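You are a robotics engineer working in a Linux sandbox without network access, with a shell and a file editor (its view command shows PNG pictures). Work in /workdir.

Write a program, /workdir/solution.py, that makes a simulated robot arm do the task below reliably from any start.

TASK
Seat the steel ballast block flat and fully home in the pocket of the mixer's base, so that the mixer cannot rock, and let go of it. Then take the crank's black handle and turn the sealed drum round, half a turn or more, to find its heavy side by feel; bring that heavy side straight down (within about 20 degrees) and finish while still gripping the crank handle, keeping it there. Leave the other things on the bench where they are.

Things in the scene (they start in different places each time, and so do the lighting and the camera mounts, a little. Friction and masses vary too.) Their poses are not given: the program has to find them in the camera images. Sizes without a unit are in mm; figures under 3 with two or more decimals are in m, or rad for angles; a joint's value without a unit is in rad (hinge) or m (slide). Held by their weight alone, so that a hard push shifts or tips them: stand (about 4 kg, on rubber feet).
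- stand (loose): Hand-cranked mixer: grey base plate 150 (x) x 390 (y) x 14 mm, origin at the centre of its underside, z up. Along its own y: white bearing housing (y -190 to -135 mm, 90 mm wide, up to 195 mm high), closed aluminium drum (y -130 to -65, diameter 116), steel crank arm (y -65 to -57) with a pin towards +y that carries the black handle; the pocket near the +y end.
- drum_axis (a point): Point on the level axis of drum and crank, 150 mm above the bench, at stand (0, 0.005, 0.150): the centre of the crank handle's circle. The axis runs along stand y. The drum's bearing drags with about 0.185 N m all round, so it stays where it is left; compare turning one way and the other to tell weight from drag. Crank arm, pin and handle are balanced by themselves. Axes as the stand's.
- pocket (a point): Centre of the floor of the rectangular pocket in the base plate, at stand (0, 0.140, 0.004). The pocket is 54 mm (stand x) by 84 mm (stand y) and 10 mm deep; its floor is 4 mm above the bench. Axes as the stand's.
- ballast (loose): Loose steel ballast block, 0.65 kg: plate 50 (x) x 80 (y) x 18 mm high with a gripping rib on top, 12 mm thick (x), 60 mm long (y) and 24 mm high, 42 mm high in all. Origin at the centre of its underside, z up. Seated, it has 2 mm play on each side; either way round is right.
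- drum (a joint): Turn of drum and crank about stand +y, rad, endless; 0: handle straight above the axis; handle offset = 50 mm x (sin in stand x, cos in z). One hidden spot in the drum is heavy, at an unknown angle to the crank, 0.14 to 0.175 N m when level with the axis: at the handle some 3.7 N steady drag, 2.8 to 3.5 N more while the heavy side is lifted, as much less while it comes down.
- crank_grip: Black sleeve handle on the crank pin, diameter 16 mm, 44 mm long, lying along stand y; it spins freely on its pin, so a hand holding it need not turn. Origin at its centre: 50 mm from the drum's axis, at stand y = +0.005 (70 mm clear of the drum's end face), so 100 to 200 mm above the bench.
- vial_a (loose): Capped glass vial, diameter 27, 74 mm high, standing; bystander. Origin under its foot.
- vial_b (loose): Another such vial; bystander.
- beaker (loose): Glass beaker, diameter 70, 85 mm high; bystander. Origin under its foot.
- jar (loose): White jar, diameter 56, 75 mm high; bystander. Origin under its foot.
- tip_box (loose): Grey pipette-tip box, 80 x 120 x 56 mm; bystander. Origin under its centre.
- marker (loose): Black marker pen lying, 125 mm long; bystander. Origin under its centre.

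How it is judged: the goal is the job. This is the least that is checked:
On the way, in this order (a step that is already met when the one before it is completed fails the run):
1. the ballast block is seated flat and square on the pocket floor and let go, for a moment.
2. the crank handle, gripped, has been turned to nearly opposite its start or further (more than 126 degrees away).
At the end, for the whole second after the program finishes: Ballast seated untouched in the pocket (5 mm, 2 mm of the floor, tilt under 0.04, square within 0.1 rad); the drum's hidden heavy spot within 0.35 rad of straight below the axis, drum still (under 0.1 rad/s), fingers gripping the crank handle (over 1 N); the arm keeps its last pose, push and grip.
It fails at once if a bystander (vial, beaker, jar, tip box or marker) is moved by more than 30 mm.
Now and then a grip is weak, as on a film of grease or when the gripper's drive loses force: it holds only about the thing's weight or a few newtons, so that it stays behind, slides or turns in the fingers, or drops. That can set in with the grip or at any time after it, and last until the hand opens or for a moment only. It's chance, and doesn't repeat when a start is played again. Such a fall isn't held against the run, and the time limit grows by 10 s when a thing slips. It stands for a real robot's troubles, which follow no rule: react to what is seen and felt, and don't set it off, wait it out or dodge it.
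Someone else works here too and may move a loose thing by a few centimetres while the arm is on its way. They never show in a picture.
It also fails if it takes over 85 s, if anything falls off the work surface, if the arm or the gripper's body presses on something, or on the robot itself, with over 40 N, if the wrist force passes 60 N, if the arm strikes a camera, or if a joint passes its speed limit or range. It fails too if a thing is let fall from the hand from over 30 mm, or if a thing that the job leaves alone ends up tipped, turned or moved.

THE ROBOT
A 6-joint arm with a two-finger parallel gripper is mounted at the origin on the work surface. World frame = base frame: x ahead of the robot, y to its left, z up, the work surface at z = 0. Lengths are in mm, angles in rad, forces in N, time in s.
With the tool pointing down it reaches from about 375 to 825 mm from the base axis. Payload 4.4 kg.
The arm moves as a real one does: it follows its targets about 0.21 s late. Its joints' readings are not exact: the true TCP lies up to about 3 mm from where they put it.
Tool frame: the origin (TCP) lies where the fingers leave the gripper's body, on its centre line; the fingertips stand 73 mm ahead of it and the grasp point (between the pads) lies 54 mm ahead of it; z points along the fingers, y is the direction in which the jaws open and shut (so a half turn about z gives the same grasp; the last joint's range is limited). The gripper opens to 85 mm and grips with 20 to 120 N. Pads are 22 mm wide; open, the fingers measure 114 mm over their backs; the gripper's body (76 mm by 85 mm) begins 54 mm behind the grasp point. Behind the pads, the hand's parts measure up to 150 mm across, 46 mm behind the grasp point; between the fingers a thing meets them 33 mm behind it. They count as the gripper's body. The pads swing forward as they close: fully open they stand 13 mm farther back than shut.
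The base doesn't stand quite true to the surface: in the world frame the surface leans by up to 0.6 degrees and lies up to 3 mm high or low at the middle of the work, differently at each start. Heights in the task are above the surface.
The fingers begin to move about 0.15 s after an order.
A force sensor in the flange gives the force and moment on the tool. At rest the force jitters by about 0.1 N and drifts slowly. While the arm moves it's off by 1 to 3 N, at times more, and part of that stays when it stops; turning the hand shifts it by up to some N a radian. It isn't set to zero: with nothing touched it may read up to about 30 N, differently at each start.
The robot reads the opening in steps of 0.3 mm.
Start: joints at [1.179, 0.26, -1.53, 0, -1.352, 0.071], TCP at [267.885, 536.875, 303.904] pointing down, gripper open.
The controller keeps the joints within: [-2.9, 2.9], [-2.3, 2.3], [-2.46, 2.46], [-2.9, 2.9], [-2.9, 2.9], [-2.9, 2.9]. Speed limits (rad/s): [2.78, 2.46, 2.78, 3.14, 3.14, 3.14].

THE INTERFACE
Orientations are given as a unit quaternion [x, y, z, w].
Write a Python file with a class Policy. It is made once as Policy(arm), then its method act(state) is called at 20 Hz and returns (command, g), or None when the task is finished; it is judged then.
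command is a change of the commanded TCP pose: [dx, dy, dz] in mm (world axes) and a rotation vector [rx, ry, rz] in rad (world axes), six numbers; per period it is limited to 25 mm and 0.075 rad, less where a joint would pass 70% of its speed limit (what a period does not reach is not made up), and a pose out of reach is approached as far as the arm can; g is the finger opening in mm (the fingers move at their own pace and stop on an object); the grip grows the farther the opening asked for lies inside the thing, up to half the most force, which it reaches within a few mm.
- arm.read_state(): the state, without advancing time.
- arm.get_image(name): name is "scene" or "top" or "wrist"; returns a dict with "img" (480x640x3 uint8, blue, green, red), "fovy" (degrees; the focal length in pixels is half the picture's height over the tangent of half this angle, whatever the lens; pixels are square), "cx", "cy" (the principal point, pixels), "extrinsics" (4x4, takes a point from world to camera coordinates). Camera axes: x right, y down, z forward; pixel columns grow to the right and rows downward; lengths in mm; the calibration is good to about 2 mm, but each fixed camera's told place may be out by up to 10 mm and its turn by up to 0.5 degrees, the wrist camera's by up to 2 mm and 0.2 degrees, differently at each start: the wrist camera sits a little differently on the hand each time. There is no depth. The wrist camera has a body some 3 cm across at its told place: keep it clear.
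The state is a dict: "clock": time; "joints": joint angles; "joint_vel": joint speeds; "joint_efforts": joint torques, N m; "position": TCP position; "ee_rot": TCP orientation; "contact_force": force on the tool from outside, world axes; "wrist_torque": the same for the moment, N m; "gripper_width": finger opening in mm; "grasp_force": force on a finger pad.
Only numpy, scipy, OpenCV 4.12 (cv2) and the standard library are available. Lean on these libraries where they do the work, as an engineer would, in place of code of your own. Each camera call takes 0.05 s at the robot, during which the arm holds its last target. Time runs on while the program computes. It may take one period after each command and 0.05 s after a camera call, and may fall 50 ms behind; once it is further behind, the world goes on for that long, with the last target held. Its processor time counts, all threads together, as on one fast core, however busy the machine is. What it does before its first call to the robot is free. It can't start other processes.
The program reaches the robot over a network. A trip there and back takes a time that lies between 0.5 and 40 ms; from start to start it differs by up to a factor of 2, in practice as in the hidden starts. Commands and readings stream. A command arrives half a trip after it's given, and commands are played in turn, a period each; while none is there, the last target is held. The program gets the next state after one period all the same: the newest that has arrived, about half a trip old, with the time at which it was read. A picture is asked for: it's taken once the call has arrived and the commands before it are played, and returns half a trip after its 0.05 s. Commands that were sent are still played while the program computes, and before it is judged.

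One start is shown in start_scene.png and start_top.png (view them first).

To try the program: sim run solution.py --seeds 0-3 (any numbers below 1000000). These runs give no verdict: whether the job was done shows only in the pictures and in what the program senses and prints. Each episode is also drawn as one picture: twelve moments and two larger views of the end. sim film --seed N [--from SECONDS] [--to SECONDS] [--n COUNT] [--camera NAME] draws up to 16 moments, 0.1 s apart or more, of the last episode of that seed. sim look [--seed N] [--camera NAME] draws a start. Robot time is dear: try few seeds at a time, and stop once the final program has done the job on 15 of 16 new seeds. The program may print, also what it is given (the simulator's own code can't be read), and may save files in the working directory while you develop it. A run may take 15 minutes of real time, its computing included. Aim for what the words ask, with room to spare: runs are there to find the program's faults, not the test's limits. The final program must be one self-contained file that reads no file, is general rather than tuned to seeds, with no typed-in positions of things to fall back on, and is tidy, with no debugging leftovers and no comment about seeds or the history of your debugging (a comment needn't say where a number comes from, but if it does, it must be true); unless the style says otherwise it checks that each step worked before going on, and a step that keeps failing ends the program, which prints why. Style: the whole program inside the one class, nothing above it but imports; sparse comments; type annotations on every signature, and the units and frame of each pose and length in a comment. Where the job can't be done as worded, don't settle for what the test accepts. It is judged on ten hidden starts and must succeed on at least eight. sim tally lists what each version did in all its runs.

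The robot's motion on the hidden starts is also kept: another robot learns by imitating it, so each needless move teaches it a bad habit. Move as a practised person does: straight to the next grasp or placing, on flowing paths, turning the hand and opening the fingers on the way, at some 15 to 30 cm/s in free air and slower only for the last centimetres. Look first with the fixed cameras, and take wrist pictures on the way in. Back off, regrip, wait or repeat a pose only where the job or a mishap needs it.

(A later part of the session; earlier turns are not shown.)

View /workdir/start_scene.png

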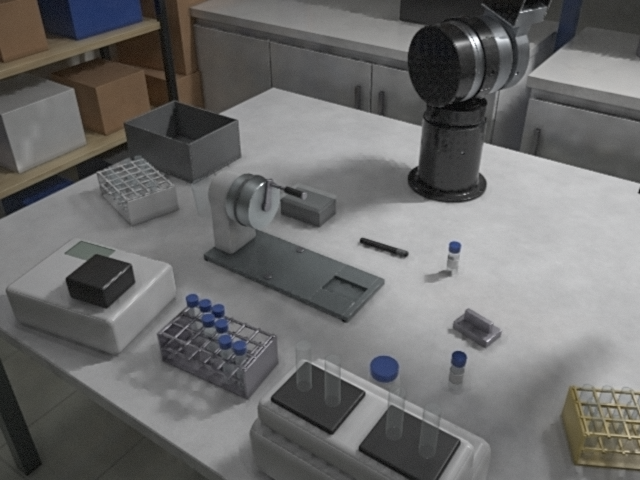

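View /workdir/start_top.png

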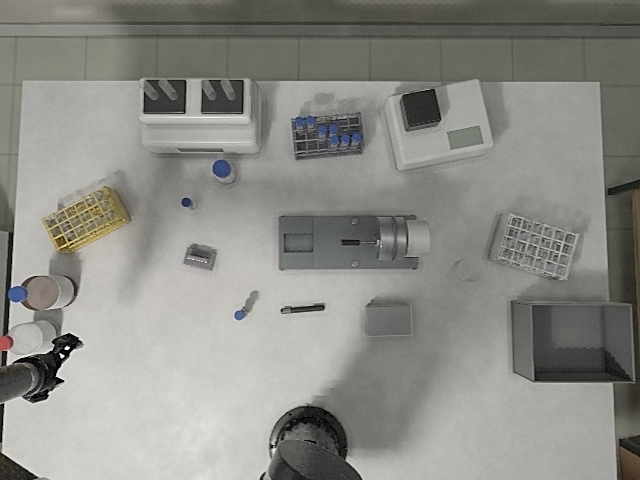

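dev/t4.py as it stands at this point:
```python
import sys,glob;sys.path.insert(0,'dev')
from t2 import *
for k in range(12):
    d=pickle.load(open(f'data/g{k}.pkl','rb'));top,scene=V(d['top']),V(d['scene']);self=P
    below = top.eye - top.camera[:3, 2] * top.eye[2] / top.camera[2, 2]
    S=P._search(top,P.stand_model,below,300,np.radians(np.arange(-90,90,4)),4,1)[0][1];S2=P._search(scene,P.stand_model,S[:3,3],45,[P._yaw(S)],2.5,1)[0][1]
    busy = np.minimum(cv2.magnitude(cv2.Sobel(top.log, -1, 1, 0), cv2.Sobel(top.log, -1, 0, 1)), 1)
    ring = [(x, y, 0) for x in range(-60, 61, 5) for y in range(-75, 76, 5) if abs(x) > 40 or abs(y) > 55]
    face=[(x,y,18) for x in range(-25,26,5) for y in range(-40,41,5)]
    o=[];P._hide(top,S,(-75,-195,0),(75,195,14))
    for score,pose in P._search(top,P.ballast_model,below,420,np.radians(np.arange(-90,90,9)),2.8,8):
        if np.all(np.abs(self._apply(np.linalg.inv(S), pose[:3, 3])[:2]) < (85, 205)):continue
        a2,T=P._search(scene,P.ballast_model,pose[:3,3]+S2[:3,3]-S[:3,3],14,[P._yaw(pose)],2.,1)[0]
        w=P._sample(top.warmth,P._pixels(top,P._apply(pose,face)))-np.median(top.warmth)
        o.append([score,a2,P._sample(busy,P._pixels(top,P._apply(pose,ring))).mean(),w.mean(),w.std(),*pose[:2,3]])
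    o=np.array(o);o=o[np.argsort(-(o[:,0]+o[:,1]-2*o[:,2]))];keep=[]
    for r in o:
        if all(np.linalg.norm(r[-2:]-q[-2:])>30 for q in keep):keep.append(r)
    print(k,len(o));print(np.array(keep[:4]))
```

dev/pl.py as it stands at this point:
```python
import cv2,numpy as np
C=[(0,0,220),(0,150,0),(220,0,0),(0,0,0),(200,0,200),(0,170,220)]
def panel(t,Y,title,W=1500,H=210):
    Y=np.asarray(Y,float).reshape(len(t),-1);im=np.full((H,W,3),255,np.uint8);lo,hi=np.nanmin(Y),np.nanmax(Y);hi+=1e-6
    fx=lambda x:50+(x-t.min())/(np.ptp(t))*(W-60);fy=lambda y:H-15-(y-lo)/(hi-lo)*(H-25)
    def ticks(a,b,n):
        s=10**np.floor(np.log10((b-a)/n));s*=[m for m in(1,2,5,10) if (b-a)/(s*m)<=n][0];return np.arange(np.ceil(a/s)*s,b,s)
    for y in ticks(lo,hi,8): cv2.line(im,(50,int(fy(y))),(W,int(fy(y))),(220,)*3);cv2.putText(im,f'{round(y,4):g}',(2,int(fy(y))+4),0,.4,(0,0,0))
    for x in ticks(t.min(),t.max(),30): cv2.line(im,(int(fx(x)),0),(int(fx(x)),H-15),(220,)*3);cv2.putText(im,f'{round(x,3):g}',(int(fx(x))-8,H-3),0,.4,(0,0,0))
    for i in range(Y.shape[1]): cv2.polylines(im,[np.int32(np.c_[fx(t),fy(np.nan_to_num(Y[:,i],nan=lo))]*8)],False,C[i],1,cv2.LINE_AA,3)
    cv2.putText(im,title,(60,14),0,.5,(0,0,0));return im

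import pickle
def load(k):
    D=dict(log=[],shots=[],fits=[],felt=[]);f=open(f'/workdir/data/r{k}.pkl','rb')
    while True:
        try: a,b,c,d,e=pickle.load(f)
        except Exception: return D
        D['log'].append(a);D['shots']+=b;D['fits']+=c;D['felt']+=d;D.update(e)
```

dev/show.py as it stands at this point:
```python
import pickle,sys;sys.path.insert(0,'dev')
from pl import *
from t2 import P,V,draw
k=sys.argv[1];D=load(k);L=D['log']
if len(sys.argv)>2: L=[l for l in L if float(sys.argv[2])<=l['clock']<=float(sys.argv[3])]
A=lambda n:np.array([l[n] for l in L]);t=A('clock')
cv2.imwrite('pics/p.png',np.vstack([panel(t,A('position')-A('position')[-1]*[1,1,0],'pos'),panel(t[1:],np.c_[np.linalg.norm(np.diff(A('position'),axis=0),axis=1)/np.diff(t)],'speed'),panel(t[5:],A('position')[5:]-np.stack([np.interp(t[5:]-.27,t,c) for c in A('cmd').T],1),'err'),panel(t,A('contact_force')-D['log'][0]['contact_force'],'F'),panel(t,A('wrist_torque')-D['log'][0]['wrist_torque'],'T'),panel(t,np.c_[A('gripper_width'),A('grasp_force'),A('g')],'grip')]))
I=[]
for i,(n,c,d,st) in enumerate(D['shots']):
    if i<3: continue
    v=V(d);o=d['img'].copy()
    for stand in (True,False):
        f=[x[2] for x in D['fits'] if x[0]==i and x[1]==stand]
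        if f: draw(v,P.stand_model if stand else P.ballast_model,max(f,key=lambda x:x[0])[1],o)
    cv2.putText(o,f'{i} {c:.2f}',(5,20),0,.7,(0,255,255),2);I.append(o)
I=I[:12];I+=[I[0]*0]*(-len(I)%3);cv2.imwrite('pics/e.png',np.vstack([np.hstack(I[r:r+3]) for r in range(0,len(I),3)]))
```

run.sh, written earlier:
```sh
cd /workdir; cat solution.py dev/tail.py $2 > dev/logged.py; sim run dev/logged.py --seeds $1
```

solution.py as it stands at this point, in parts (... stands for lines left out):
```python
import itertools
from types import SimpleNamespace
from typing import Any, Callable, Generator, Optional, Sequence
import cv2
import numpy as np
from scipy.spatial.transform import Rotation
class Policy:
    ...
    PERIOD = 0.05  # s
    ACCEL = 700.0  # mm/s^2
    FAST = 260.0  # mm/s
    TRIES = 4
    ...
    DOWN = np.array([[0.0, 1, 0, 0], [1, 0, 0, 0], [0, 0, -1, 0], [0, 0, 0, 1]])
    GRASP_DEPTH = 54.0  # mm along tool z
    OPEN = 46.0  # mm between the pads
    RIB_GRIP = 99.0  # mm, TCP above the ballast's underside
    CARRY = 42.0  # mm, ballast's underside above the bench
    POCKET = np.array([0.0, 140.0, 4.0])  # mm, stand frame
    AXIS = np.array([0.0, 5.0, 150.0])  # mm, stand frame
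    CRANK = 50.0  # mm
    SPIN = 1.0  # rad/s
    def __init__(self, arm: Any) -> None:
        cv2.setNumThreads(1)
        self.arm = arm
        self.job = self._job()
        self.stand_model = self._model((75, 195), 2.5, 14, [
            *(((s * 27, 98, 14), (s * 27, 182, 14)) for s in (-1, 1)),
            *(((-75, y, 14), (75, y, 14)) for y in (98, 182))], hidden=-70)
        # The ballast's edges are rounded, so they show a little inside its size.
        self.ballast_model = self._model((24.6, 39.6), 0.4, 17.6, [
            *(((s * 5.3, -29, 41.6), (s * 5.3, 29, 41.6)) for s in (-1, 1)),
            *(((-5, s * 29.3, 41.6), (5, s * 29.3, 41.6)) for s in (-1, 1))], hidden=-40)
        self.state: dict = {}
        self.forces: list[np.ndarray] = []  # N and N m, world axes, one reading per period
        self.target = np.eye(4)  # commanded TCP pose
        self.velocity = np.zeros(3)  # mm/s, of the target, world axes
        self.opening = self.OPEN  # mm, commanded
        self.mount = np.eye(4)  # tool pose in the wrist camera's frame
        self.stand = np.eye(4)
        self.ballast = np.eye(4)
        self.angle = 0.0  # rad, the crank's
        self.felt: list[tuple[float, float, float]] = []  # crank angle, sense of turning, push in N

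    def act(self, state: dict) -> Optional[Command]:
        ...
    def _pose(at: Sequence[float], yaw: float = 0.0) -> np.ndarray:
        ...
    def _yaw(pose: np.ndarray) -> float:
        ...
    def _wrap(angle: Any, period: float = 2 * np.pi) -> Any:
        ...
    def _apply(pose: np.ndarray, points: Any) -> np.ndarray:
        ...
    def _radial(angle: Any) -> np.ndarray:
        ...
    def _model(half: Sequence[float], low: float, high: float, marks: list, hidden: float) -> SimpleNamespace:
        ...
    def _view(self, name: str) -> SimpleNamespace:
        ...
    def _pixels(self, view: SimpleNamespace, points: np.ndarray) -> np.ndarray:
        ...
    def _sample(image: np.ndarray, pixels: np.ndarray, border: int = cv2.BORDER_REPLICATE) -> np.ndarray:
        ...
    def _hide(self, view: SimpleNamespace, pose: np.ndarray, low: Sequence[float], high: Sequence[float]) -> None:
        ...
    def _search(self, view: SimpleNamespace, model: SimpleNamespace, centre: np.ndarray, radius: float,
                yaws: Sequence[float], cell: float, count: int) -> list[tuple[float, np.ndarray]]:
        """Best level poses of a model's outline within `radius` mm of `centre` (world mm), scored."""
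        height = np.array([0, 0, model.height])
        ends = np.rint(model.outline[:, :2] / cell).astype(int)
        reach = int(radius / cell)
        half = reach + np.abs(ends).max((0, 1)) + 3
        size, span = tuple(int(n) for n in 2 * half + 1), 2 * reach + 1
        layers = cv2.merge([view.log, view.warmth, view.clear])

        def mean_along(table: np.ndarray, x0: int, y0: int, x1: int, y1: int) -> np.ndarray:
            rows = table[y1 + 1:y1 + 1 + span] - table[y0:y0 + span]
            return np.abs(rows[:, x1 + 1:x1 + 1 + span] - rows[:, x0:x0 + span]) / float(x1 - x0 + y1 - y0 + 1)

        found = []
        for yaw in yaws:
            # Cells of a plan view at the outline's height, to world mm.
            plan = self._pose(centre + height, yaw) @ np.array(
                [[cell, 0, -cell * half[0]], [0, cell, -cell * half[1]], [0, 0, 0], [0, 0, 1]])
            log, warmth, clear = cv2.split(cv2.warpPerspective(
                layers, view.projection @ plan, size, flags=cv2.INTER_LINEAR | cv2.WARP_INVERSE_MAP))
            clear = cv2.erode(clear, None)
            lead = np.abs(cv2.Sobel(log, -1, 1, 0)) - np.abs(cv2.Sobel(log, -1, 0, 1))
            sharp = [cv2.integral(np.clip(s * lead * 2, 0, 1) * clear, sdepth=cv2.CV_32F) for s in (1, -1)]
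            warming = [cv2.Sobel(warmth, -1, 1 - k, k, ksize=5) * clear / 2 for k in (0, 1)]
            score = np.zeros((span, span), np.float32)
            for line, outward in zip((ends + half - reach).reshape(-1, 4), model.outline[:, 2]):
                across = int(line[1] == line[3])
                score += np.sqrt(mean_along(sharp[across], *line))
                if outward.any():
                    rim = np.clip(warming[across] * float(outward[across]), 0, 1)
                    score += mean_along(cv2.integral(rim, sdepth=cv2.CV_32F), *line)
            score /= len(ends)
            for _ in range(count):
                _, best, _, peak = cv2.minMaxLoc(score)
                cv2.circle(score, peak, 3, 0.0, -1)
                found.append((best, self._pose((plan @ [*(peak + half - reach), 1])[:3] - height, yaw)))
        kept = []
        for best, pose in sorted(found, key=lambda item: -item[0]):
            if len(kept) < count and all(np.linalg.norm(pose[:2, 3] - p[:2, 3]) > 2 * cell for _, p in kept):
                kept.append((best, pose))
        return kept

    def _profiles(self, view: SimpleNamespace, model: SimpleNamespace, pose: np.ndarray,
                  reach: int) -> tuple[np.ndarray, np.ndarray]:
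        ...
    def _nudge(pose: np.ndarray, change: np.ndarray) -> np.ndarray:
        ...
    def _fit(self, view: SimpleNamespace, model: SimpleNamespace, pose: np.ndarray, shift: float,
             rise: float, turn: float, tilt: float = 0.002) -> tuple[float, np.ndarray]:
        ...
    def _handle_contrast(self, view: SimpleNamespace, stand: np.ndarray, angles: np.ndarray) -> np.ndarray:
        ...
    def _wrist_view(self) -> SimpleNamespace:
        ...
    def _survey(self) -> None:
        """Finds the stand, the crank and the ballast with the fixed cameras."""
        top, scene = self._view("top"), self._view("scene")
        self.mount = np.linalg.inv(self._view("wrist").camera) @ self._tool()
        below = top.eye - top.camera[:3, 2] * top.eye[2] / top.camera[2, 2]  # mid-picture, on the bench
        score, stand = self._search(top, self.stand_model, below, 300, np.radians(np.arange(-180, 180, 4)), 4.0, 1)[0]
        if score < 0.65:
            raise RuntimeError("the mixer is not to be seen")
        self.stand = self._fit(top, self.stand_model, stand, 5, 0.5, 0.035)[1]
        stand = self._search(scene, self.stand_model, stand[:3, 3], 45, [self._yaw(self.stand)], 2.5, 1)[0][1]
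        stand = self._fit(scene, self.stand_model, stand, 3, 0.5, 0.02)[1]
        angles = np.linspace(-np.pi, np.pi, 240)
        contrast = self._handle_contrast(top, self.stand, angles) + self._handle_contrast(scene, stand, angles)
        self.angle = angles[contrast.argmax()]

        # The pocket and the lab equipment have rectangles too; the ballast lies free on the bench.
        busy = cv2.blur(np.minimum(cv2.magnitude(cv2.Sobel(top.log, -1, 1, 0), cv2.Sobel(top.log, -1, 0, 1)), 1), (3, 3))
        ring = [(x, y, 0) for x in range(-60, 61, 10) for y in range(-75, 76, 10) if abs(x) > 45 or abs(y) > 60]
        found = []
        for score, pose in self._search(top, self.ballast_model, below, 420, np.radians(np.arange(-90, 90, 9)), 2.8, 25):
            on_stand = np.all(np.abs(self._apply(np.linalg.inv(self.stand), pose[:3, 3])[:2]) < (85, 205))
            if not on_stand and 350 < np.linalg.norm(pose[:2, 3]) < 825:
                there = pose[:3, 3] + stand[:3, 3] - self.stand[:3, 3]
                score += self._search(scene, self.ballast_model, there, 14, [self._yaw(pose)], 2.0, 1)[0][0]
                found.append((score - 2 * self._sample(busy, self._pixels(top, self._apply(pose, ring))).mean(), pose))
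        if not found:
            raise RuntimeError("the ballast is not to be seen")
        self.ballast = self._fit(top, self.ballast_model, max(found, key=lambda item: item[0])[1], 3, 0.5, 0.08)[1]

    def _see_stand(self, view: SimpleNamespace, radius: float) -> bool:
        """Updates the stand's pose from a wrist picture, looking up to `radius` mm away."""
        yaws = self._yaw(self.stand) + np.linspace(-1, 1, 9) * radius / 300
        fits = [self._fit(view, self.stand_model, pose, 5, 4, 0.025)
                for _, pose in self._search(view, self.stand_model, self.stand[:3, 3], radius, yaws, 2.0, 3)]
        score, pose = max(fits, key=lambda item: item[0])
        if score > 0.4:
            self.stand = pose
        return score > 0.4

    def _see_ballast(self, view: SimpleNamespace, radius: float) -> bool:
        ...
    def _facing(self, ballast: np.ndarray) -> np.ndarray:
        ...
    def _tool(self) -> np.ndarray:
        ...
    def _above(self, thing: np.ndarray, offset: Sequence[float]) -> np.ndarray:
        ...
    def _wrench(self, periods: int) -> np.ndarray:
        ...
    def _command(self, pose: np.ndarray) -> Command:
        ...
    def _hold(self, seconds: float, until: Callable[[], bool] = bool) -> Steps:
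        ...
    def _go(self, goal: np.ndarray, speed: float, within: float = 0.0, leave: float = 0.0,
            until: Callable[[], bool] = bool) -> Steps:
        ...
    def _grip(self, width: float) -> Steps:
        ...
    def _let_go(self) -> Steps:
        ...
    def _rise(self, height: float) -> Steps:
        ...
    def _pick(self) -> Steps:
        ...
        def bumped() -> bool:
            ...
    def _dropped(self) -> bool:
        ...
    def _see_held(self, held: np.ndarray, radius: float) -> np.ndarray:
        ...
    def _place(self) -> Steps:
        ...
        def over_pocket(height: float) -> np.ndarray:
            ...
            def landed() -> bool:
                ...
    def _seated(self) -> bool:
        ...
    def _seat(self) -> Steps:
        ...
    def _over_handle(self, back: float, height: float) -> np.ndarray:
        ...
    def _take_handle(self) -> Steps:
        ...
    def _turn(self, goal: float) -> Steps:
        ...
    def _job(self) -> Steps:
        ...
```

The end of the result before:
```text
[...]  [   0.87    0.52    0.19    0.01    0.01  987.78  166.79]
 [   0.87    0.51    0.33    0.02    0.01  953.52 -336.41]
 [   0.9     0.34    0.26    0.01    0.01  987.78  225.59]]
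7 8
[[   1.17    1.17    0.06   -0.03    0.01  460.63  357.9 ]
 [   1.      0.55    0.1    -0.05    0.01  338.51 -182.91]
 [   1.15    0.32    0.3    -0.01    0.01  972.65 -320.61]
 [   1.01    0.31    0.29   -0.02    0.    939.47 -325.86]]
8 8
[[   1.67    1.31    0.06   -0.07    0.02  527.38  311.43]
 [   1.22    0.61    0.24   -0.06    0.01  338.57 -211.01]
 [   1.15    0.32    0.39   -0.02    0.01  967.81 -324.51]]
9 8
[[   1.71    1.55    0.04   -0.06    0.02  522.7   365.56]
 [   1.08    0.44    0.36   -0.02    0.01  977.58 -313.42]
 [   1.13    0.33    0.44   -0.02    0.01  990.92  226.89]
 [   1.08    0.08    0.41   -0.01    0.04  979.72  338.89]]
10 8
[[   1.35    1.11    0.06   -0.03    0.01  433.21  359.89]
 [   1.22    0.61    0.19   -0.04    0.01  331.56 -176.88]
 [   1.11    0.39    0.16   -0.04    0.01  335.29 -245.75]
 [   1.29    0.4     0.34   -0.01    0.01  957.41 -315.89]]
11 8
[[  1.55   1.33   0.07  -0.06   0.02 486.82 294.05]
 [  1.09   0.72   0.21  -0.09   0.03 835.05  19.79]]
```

```bash
cd /workdir; python3 - <<'E'
s=open('solution.py').read()
s=s.replace("cell: float, count: int) ->","cell: float, count: int, margin: float = 0.0) ->")
s=s.replace('''(world mm), scored."""''','''(world mm), scored.
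        `cell` is the step in mm; edges within `margin` mm around the outline count against it."""''')
s=s.replace("half = reach + np.abs(ends).max((0, 1)) + 3","inner, outer = (np.abs(ends).max((0, 1)) + round(m / cell) for m in (margin / 3, margin))\n        half = reach + outer + 3")
s=s.replace('''        def mean_along(table: np.ndarray, x0: int, y0: int, x1: int, y1: int) -> np.ndarray:
''','''        def total(table: np.ndarray, box: np.ndarray) -> np.ndarray:
            """Sum over a box of cells at every trial position, from an integral image."""
            (x0, y0), (x1, y1) = box + half - reach
''').replace(" / float(x1 - x0 + y1 - y0 + 1)","")
a=s.index("            lead = ");b=s.index("            for _ in range(count):")
s=s[:a]+'''            across = [np.abs(cv2.Sobel(log, -1, 1 - k, k)) for k in (0, 1)]
            sharp = [cv2.integral(np.clip(2 * (across[k] - across[1 - k]), 0, 1) * clear, sdepth=cv2.CV_32F)
                     for k in (0, 1)]
            warming = [cv2.Sobel(warmth, -1, 1 - k, k, ksize=5) * clear / 2 for k in (0, 1)]
            score = np.zeros((span, span), np.float32)
            for line, outward in zip(ends, model.outline[:, 2]):
                k, length = int(line[0, 1] == line[1, 1]), float(np.sum(line[1] - line[0]) + 1)
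                score += np.sqrt(total(sharp[k], line) / length) / len(ends)
                if outward.any():
                    rim = cv2.integral(np.clip(warming[k] * float(outward[k]), 0, 1), sdepth=cv2.CV_32F)
                    score += total(rim, line) / length / len(ends)
            if margin:
                busy = cv2.integral(np.minimum(across[0] + across[1] + 1 - clear, 1), sdepth=cv2.CV_32F)
                ring = total(busy, np.array([-outer, outer])) - total(busy, np.array([-inner, inner]))
                score -= 2 * ring / float(np.prod(2 * outer + 1) - np.prod(2 * inner + 1))
'''+s[b:]
s=s.replace("cv2.circle(score, peak, 3, 0.0, -1)","cv2.circle(score, peak, 3, -np.inf, -1)")
a=s.index("        # The pocket and the lab");b=s.index("    def _see_stand")
s=s[:a]+'''        self._hide(top, self.stand, (-75, -195, 0), (75, 195, 14))
        found = []
        for score, pose in self._search(top, self.ballast_model, below, 420, np.radians(np.arange(-90, 90, 9)), 2.8, 8, 36):
            there = pose[:3, 3] + stand[:3, 3] - self.stand[:3, 3]
            found.append((score + self._search(scene, self.ballast_model, there, 20, [self._yaw(pose)], 2.0, 1)[0][0], pose))
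        score, pose = max(found, key=lambda item: item[0])
        if score < 1.3:
            raise RuntimeError("the ballast is not to be seen")
        self.ballast = self._facing(self._fit(top, self.ballast_model, pose, 3, 0.5, 0.08)[1])

'''+s[b:]
open('solution.py','w').write(s)
s=open('dev/t4.py').read().replace("2.8,8","2.8,8,36").replace("-2*o[:,2]","").replace(",14,[P",",20,[P").replace("keep[:4]","keep[:2]")
open('dev/t4.py','w').write(s)
E
OMP_NUM_THREADS=1 python3 dev/t4.py
```

```text
0 8
[[  1.39   1.24   0.05  -0.05   0.02 531.23 366.19]]
1 8
[[  1.08   1.21   0.05  -0.03   0.01 457.9  334.37]]
2 8
[[   1.14    1.14    0.05   -0.03    0.01  438.6   313.07]
 [   0.77    0.64    0.11   -0.05    0.01  351.81 -183.23]]
3 8
[[  1.15   0.99   0.05  -0.02   0.01 505.83 350.66]]
4 8
[[   1.21    1.14    0.07   -0.05    0.02  495.14  314.14]
 [   0.81    0.61    0.14   -0.05    0.01  332.94 -178.47]]
5 8
[[  1.44   1.2    0.06  -0.04   0.01 438.47 315.04]]
6 8
[[   0.69    0.96    0.06   -0.01    0.01  535.66  332.58]
 [   0.66    0.4     0.13   -0.03    0.01  348.36 -256.49]]
7 8
[[   0.94    1.17    0.06   -0.03    0.01  460.63  357.9 ]
 [   0.71    0.58    0.1    -0.05    0.01  338.51 -182.91]]
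8 8
[[   1.51    1.31    0.06   -0.07    0.02  527.38  311.43]
 [   0.82    0.66    0.13   -0.05    0.01  335.77 -281.01]]
9 8
[[  1.55   1.55   0.04  -0.06   0.02 522.7  365.56]]
10 8
[[   1.18    1.11    0.06   -0.03    0.01  433.21  359.89]
 [   0.78    0.71    0.19   -0.04    0.01  331.56 -176.88]]
11 8
[[  1.37   1.33   0.07  -0.06   0.02 486.82 294.05]]
```

```bash
cd /workdir; cat > dev/c2.py <<'E'
import sys;sys.path.insert(0,'dev')
from pl import *
from scipy.ndimage import uniform_filter1d as u
out=[]
for L in [pickle.load(open(f'data/e{k}.pkl','rb'))[0] for k in (0,1)]+[load(3)['log']]:
    A=lambda n:np.array([l[n] for l in L]);t=A('clock');F=A('contact_force');T=A('wrist_torque');F=np.clip(F-F[0],-2.5,2.5);T=np.clip((T-T[0])/-.18,-2.5,2.5)
    v=np.gradient(A('position'),t,axis=0)
    out+=[panel(t,np.c_[u(F[:,0],9),u(T[:,1],9),np.tanh(v[:,0]/20)],'Fx, Ty/L, vx'),panel(t,np.c_[u(F[:,2],9),0*t,np.tanh(v[:,2]/20)],'Fz, vz')]
cv2.imwrite('pics/p.png',np.vstack(out))
E
python3 dev/c2.py
```

View /workdir/pics/p.png

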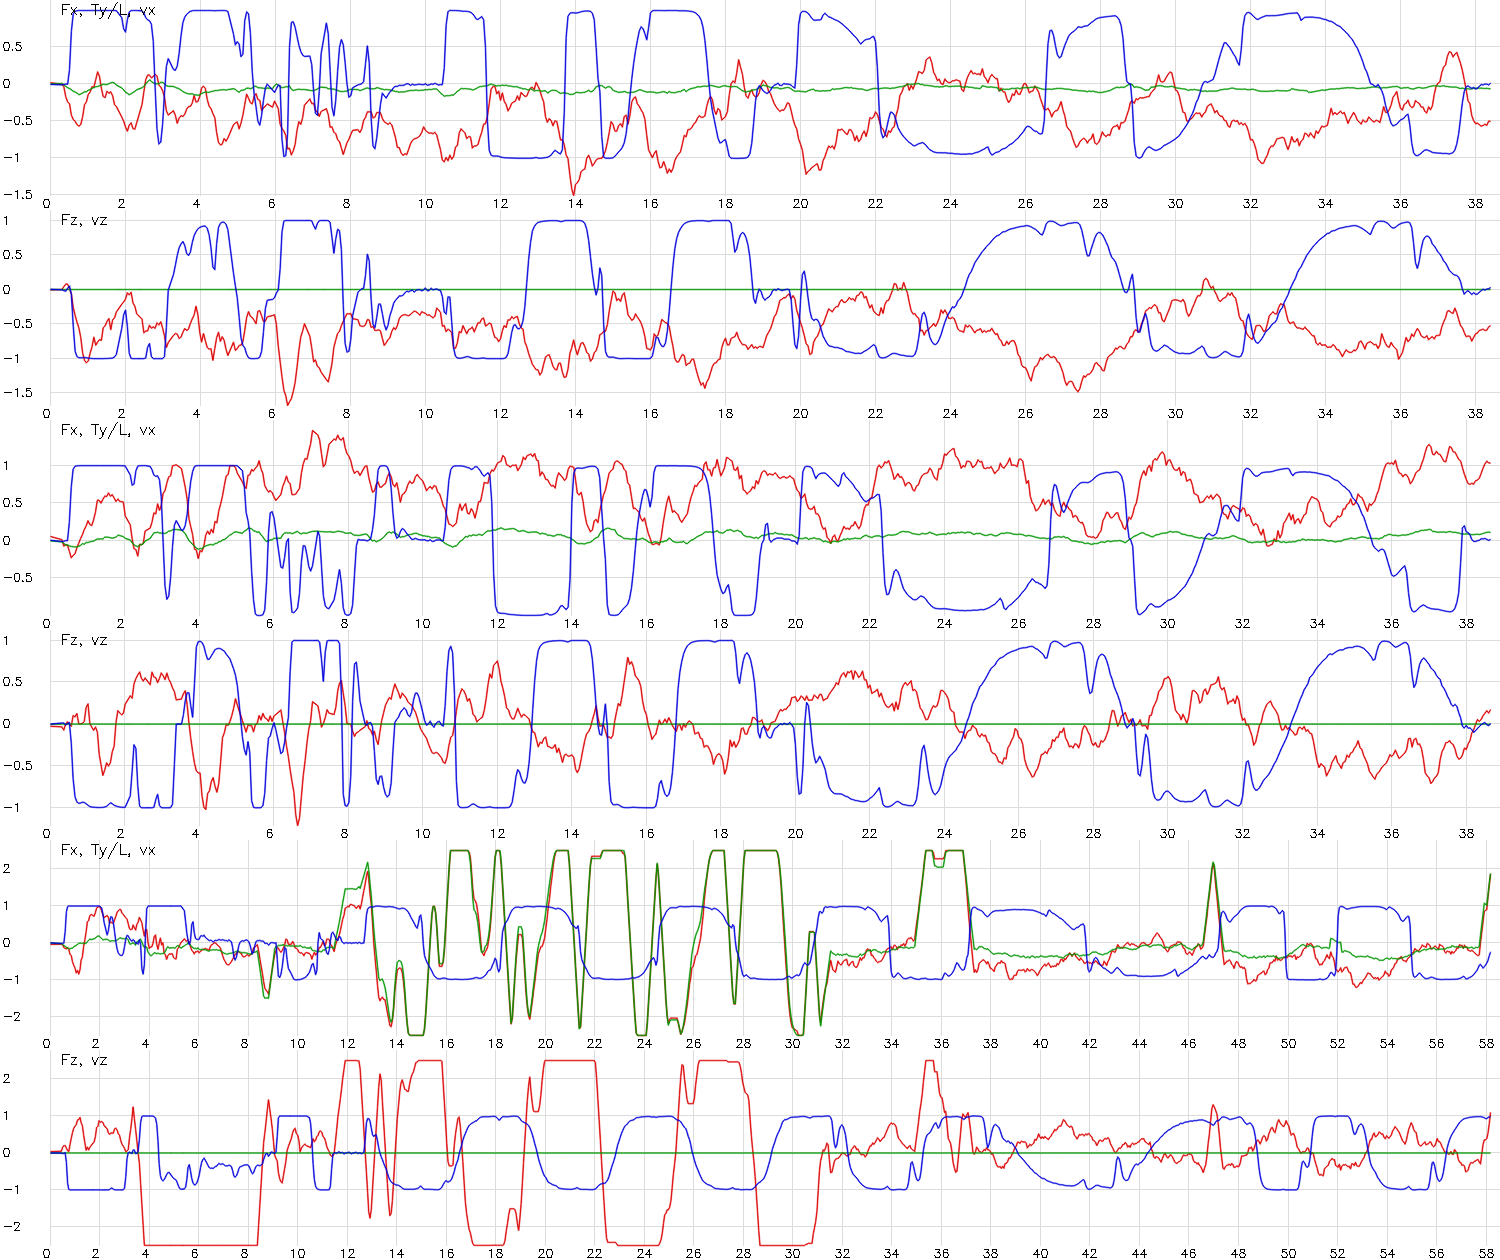

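```bash
cd /workdir; cat > dev/c3.py <<'E'
import sys;sys.path.insert(0,'dev')
from pl import *
from scipy.spatial.transform import Rotation as Ro
np.set_printoptions(precision=2,suppress=True,linewidth=200)
out=[]
for k,t1 in ((1,25.5),(2,31),(3,25)):
    D=load(k);L=[l for l in D['log'] if l['clock']<t1];A=lambda n:np.array([l[n] for l in L]);t=A('clock');ax=D['stand'][:3,:3]
    gf=A('grasp_force');i1=np.where((gf[1:]>5)&(gf[:-1]<=5))[0][-1];i0=np.where((gf[1:]<5)&(gf[:-1]>=5))[0][0]+3
    v=np.gradient(A('position'),t,axis=0);u=v/(np.linalg.norm(v,axis=1,keepdims=True)+10);F=A('contact_force')
    n=i1-i0;X=np.c_[np.tile(np.eye(3),(n,1)),u[i0:i1].ravel()];w=np.linalg.lstsq(X,F[i0:i1].ravel(),rcond=None)[0];print('tare',w,D['zero'][:3],F[i0:i1].mean(0))
    p=(A('position')+Ro.from_quat(A('ee_rot')).apply([0,0,54]))@ax;a0=L[i1]['angle'];c=p[i1+1]-50*np.array([np.sin(a0),0,np.cos(a0)])
    R=[];f=(F-w[:3])@ax;sg=np.sign(np.gradient(A('angle')))
    for i in range(i1+1,len(t)):
        d=p[i]-c;a=np.arctan2(d[0],d[2]);r=np.hypot(d[0],d[2])-50;c=c+.02*r*np.array([np.sin(a),0,np.cos(a)]);R.append([t[i],a,r,d[1],-f[i,0]*np.cos(a)+f[i,2]*np.sin(a),f[i,0]*np.sin(a)+f[i,2]*np.cos(a)])
    R=np.array(R);R[:,1]=np.unwrap(R[:,1]);om=np.gradient(R[:,1],R[:,0]);out+=[panel(R[:,0],R[:,2:4],'radial, axial mm'),panel(R[:,0],R[:,4:],'Ft Fr')];R=R[abs(om)>.4];om=om[abs(om)>.4]
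    for span in (6.28,5.2,4.5):
        o=[]
        for s in range(0,len(R)-int(span*20),14):
            g=R[s:s+int(span*20)];X=np.c_[np.sign(om[s:s+len(g)]),np.sin(g[:,1]),np.cos(g[:,1])];w=np.linalg.lstsq(X,g[:,4],rcond=None)[0];o.append(np.arctan2(-w[2],w[1]))
        print(span,np.unwrap(o),w,np.std(X@w-g[:,4]).round(2))
cv2.imwrite('pics/p.png',np.vstack(out))
E
python3 dev/c3.py
```

View /workdir/pics/p.png

```text
tare [ 2.88  0.23  0.01 -0.21] [2.84 0.33 0.12] [ 2.87  0.29 -0.01]
6.28 [-1.83 -1.84 -1.86 -1.87 -1.84 -1.84 -1.81 -1.84 -1.81 -1.79] [ 4.41 -0.58  2.55] 0.47
5.2 [-1.82 -1.82 -1.84 -1.89 -1.86 -1.86 -1.86 -1.85 -1.83 -1.83 -1.79 -1.76] [ 4.36 -0.53  2.74] 0.42
4.5 [-1.82 -1.82 -1.82 -1.88 -1.9  -1.85 -1.87 -1.91 -1.85 -1.85 -1.84 -1.72 -1.76] [ 4.37 -0.53  2.73] 0.43
tare [-8.38 -0.96 -2.45 -0.24] [-8.41 -0.93 -2.42] [-8.38 -0.89 -2.49]
6.28 [3.01 2.97 2.97 2.97 2.98 2.97 2.97 2.98 2.98 2.96 2.96 2.97 2.98 2.98 2.98 2.98 2.98 2.99] [ 4.23 -3.62 -0.56] 0.45
5.2 [3.06 2.98 2.97 2.99 2.97 2.97 2.99 2.97 2.98 2.96 2.96 2.96 2.98 2.97 2.98 2.98 2.98 2.99 2.99] [ 4.24 -3.63 -0.54] 0.44
4.5 [3.1  2.99 2.98 2.98 3.01 2.95 2.97 2.98 2.99 2.95 2.97 2.97 2.98 2.96 2.98 2.98 2.98 2.99 2.98 3.  ] [ 4.25 -3.64 -0.51] 0.44
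tare [ 1.33 -8.91 -1.58 -0.18] [ 1.31 -8.85 -1.41] [ 1.34 -8.85 -1.6 ]
6.28 [1.44 1.43 1.44 1.45 1.43 1.41 1.42 1.43 1.41] [ 4.41  0.52 -3.31] 0.44
5.2 [1.46 1.44 1.44 1.46 1.47 1.41 1.42 1.43 1.4  1.39 1.42] [ 4.45  0.48 -3.25] 0.44
4.5 [1.42 1.47 1.44 1.46 1.49 1.46 1.41 1.44 1.42 1.36 1.39 1.42] [ 4.48  0.49 -3.19] 0.44
```

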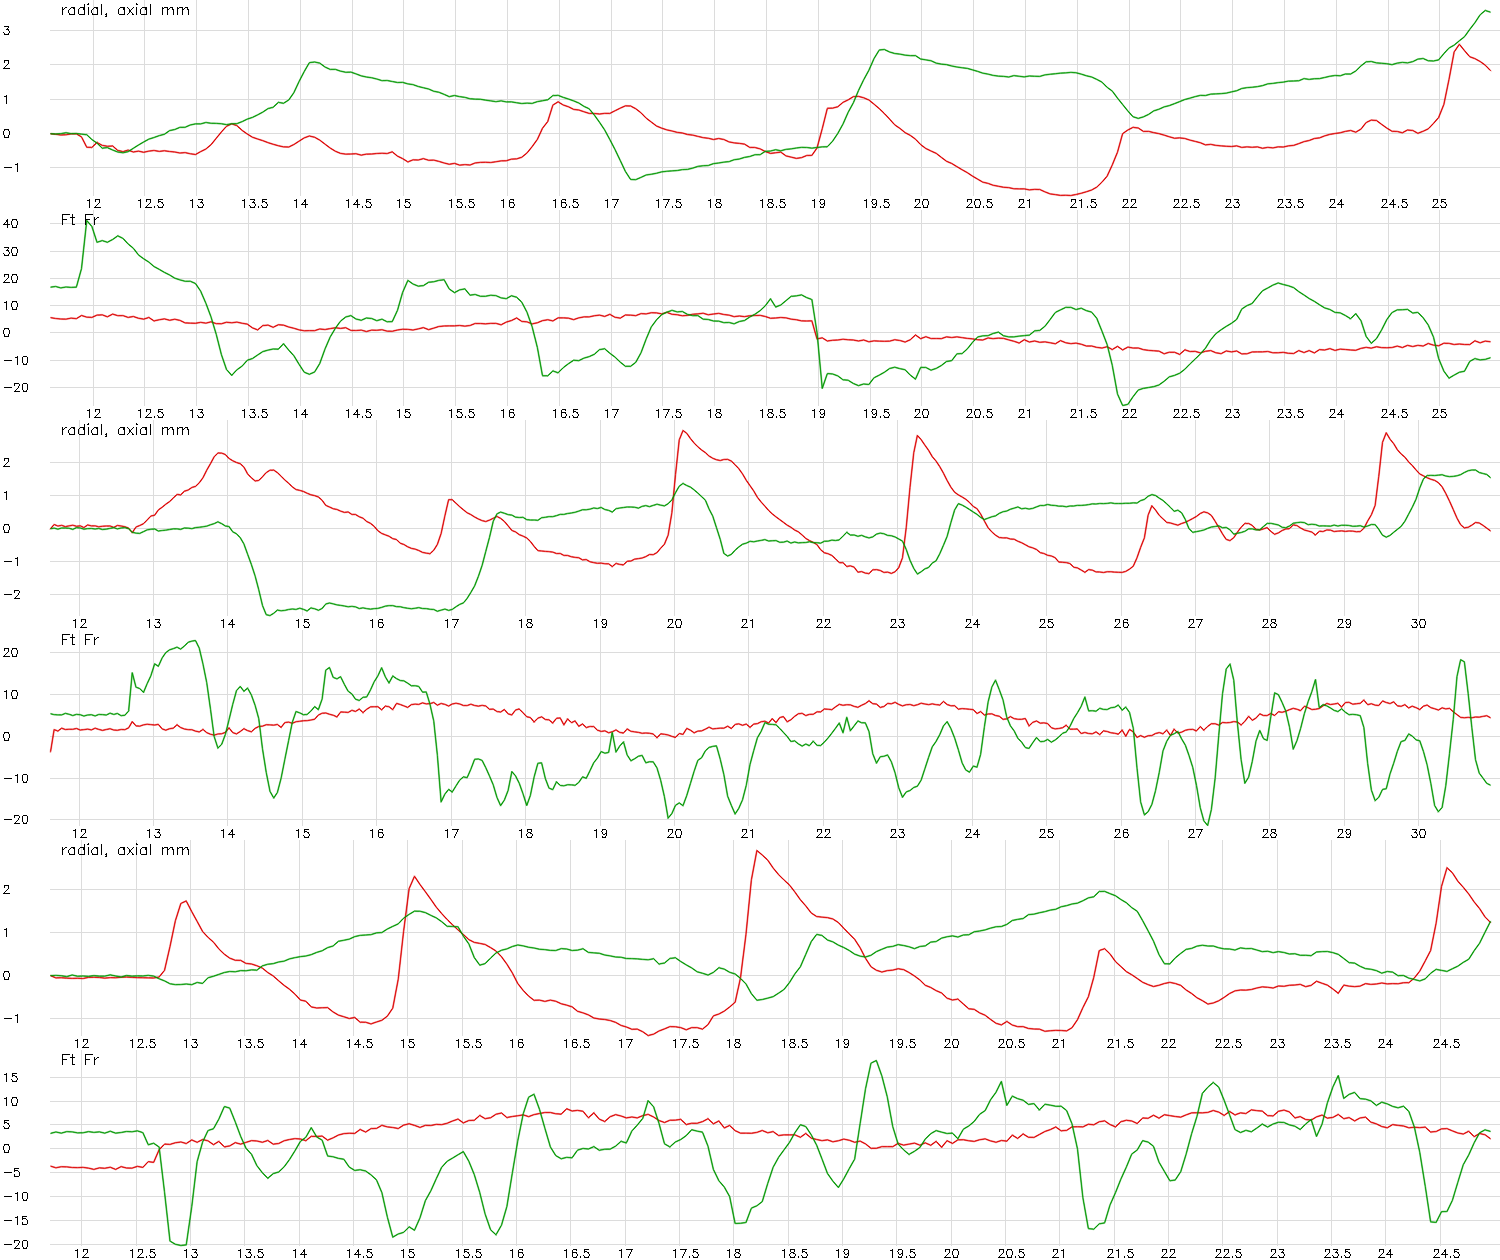

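```bash
cd /workdir; cat > dev/k1.py <<'E'
import sys;sys.path.insert(0,'dev')
from pl import *
from scipy.spatial.transform import Rotation as Ro
np.set_printoptions(precision=2,suppress=True,linewidth=200)
L=sum([load(k)['log'] for k in range(5)],[]);A=lambda n:np.array([l[n] for l in L]);q=A('joints');R=Ro.from_quat(A('ee_rot'));p=A('position');z=R.apply([0,0,1])
r=p[:,0]*np.cos(q[:,0])+p[:,1]*np.sin(q[:,0]);s=-p[:,0]*np.sin(q[:,0])+p[:,1]*np.cos(q[:,0]);print('side',s.mean(),s.std(),np.polyfit(q[:,3],s,1))
zr=z[:,0]*np.cos(q[:,0])+z[:,1]*np.sin(q[:,0]);a=q[:,1];b=q[:,1]-q[:,2];o=0*a
X=np.r_[np.c_[np.sin(a),np.sin(b),zr,o],np.c_[np.cos(a),np.cos(b),z[:,2],o+1]];y=np.r_[r,p[:,2]];w=np.linalg.lstsq(X,y,rcond=None)[0];print(w,np.std(X@w-y))
out=[]
for k,t0,t1 in ((2,12,31),(3,12,44)):
    L=[l for l in load(k)['log'] if t0<l['clock']<t1];t=A('clock')
    def ik(p):
        r=np.hypot(p[:,0],p[:,1]);h=p[:,2]+w[2]-w[3];e=np.arccos((r*r+h*h-w[0]**2-w[1]**2)/2/w[0]/w[1]);s=np.arctan2(r,h)-np.arctan2(w[1]*np.sin(e),w[0]+w[1]*np.cos(e))
        return np.c_[np.arctan2(p[:,1],p[:,0]),s,-e,-(np.pi-s-e)]
    qc=ik(np.stack([np.interp(t-.27,t,c) for c in A('cmd').T],1));qm=A('joints')[:,[0,1,2,4]];e=qc-qm
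    out+=[panel(t,(e-e[0])*1000,'joint err mrad'),panel(t,A('joint_vel')[:,[0,1,2,4]],'qd'),panel(t,A('contact_force')-A('contact_force')[0],'F')]
cv2.imwrite('pics/p.png',np.vstack(out))
E
python3 dev/k1.py; sim film --seed 5 --from 13 --to 30 --n 6 --camera scene
```

View /workdir/pics/p.png

```text
side -42.47306138617183 0.19921466325272416 [264.61 -42.7 ]
[375.78 514.14 292.79 345.24] 0.03420600170971743
picture: /workdir/pics/part_0_5.png
```

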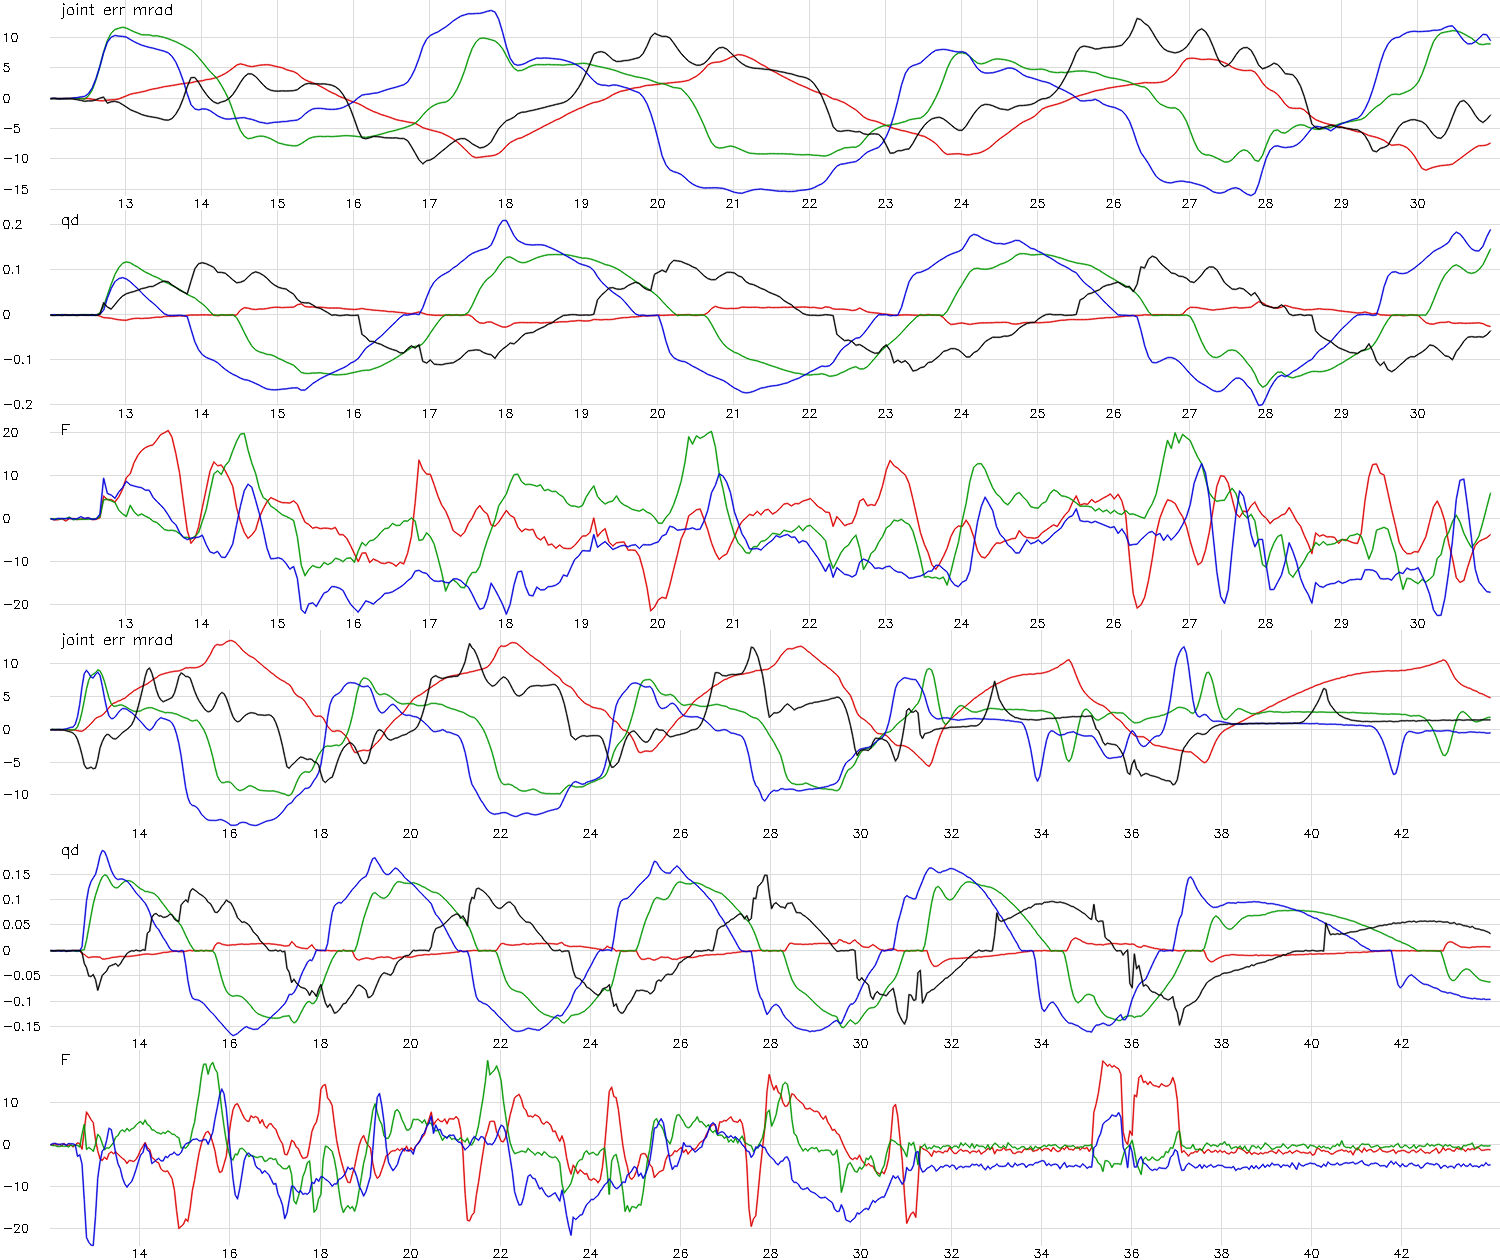

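```bash
cd /workdir; cat > dev/x1.py <<'E'

class Policy(Policy):
    def lead(s,velocity,B):
        base,sh=s.state['joints'][:2];tcp=s.state['position'];up=np.array([0,0,1.]);out=np.array([np.cos(base),np.sin(base),0]);n=np.cross(up,out)
        shoulder=345*up;org=np.array([0*up,shoulder,shoulder+376*(np.sin(sh)*out+np.cos(sh)*up),tcp+293*up]);ax=np.array([up,n,n,n])
        lin=np.cross(ax,tcp-org);rates=np.linalg.solve(np.c_[lin,ax@n].T,np.r_[velocity,0])
        d=np.array(B)/1000*np.tanh(rates/(.003,.02,.02,.015));return np.r_[d@lin,d@ax*(1,1,0)]
    def _job(s):
        s.target=s._tool();s._survey();yield from s._seat();yield from s._take_handle()
        axes=s.stand[:3,:3];centre=s.target[:3,3]-50*axes@s._radial(s.angle);soft=np.zeros(3);R0=s.target[:3,:3].copy();ld=np.zeros(6)
        rate=0
        for B,ki,kp,om in (((3,6,7,3),.3,.03,1),((3,6,7,3),.3,.03,1),((2,4,5,2),.3,.03,1),((4,7,9,5),.3,.03,1),((3,6,7,0),.3,.03,1),((0,0,0,0),.3,.03,.7),((3,6,7,3),.3,.03,.7)):
            Q=[];F=[];n=int(2*np.pi/om/.05)
            for i in range(n):
                rate+=np.clip(om-rate,-.1,.1);s.angle+=rate*.05
                at=axes.T@(s.state['position']-centre);a=np.arctan2(at[0],at[2]);f=axes.T@(s._wrench(1)-s.zero)[:3];r=s._radial(a)
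                Q.append(axes.T@s._apply(s._tool(),(0,0,54)));side=r*(f@r)+(0,f[1],0);F.append([f@r,f[1],f[0],np.linalg.norm(f)])
                centre+=axes@side*ki*.05;soft+=(axes@side*kp-soft)*.6
                ld+=(s.lead(50*rate*axes@s._radial(s.angle+np.pi/2),B)-ld)*.7
                p=s.target.copy();p[:3,3]=centre+soft+50*axes@s._radial(s.angle)+ld[:3];p[:3,:3]=Rotation.from_rotvec(ld[3:]).as_matrix()@R0;yield s._command(p)
            F=np.array(F);Q=np.array(Q);c=np.linalg.lstsq(np.c_[2*Q[:,::2],np.ones(n)],(Q[:,::2]**2).sum(1),rcond=None)[0];R=np.linalg.norm(Q[:,::2]-c[:2],axis=1)
            s.say(B,ki,kp,om,'rms',np.sqrt((F**2).mean(0)),'max',abs(F).max(0),'circle',np.r_[c[:2],R.min(),R.max(),Q[:,1].mean(),np.ptp(Q[:,1])])
E
sed -i 's/(24.6, 39.6), 0.4, 17.6/(24.3, 39.2), 0.6, 17.4/' solution.py; bash dev/run.sh 6-6 dev/x1.py; python3 dev/show.py 5
```

View /workdir/pics/p.png

```text
seed 6: ran (61.73 s, 0.28 s of it while the program computed)
  peaks (forces smoothed over 0.04 s; joint_speed as a share of its limit): {'wrist_N': 30.79, 'joint_speed': 0.2}
  printed:
    log 5
     1.95 ballast True 0.84 [537.0816394  334.00072973   0.57635807] yaw -0.241 tilt [ 0.00062777 -0.00026773]
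     2.48 ballast True 0.92 [536.75 335.59   2.52] yaw -0.235 tilt [-0. -0.]
     3.72 pick True 10.374 64
     5.17 stand True 0.86 [591.64  47.63   7.15] -0.078
     5.17 held 0.74 (array([ 1.43, -0.05, 98.69]), array([ 0., -0., -0.]))
     5.70 stand True 0.85 [592.    47.54   7.82] -0.076
     5.70 held 0.86 (array([ 2.78,  0.99, 93.13]), array([-0.01, -0.  , -0.  ]))
     8.13 place True [-0.63 -2.49 96.77]
     9.13 stand True 0.81 [591.72  47.37   6.72] -0.082
     9.13 seated True 0.98 [-0.23 -1.88 -0.72] yaw 0.013 tilt [-0.   -0.02]
    11.25 handle True 0.25 -> 0.31 14.469000000000001 48
    17.50 (3, 6, 7, 3) 0.3 0.03 1 rms [11.29  8.16  8.42 14.84] max [25.07 16.11 23.89 26.38] circle [588.51 152.67  49.12  50.11 -39.2    0.94]
    23.75 (3, 6, 7, 3) 0.3 0.03 1 rms [ 6.43  7.34  6.04 10.9 ] max [25.85 14.87 21.91 27.57] circle [588.88 152.73  49.36  50.28 -38.98   1.07]
    30.00 (2, 4, 5, 2) 0.3 0.03 1 rms [ 5.96  9.19  5.37 11.98] max [17.75 15.04 16.15 18.39] circle [588.76 152.71  49.61  50.37 -38.96   1.3 ]
    36.25 (4, 7, 9, 5) 0.3 0.03 1 rms [ 4.17  9.77  4.71 11.66] max [10.8  17.82 10.39 18.7 ] circle [588.83 152.75  49.72  50.2  -39.01   1.21]
    42.50 (3, 6, 7, 0) 0.3 0.03 1 rms [ 8.03  7.58  7.22 12.03] max [23.37 15.1  21.49 23.85] circle [588.98 152.65  49.26  50.15 -39.02   1.31]
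    51.45 (0, 0, 0, 0) 0.3 0.03 0.7 rms [ 9.71  8.83  7.35 13.99] max [30.18 16.57 18.9  31.93] circle [588.89 153.21  49.15  52.61 -39.49   1.52]
    60.40 (3, 6, 7, 3) 0.3 0.03 0.7 rms [10.46  6.76  9.19 13.61] max [20.62 16.43 21.31 21.79] circle [584.79 152.85  49.93  51.01 -39.87   1.8 ]
seed 6 drawn, picture: /workdir/pics/film_21_6.png
1 run
```

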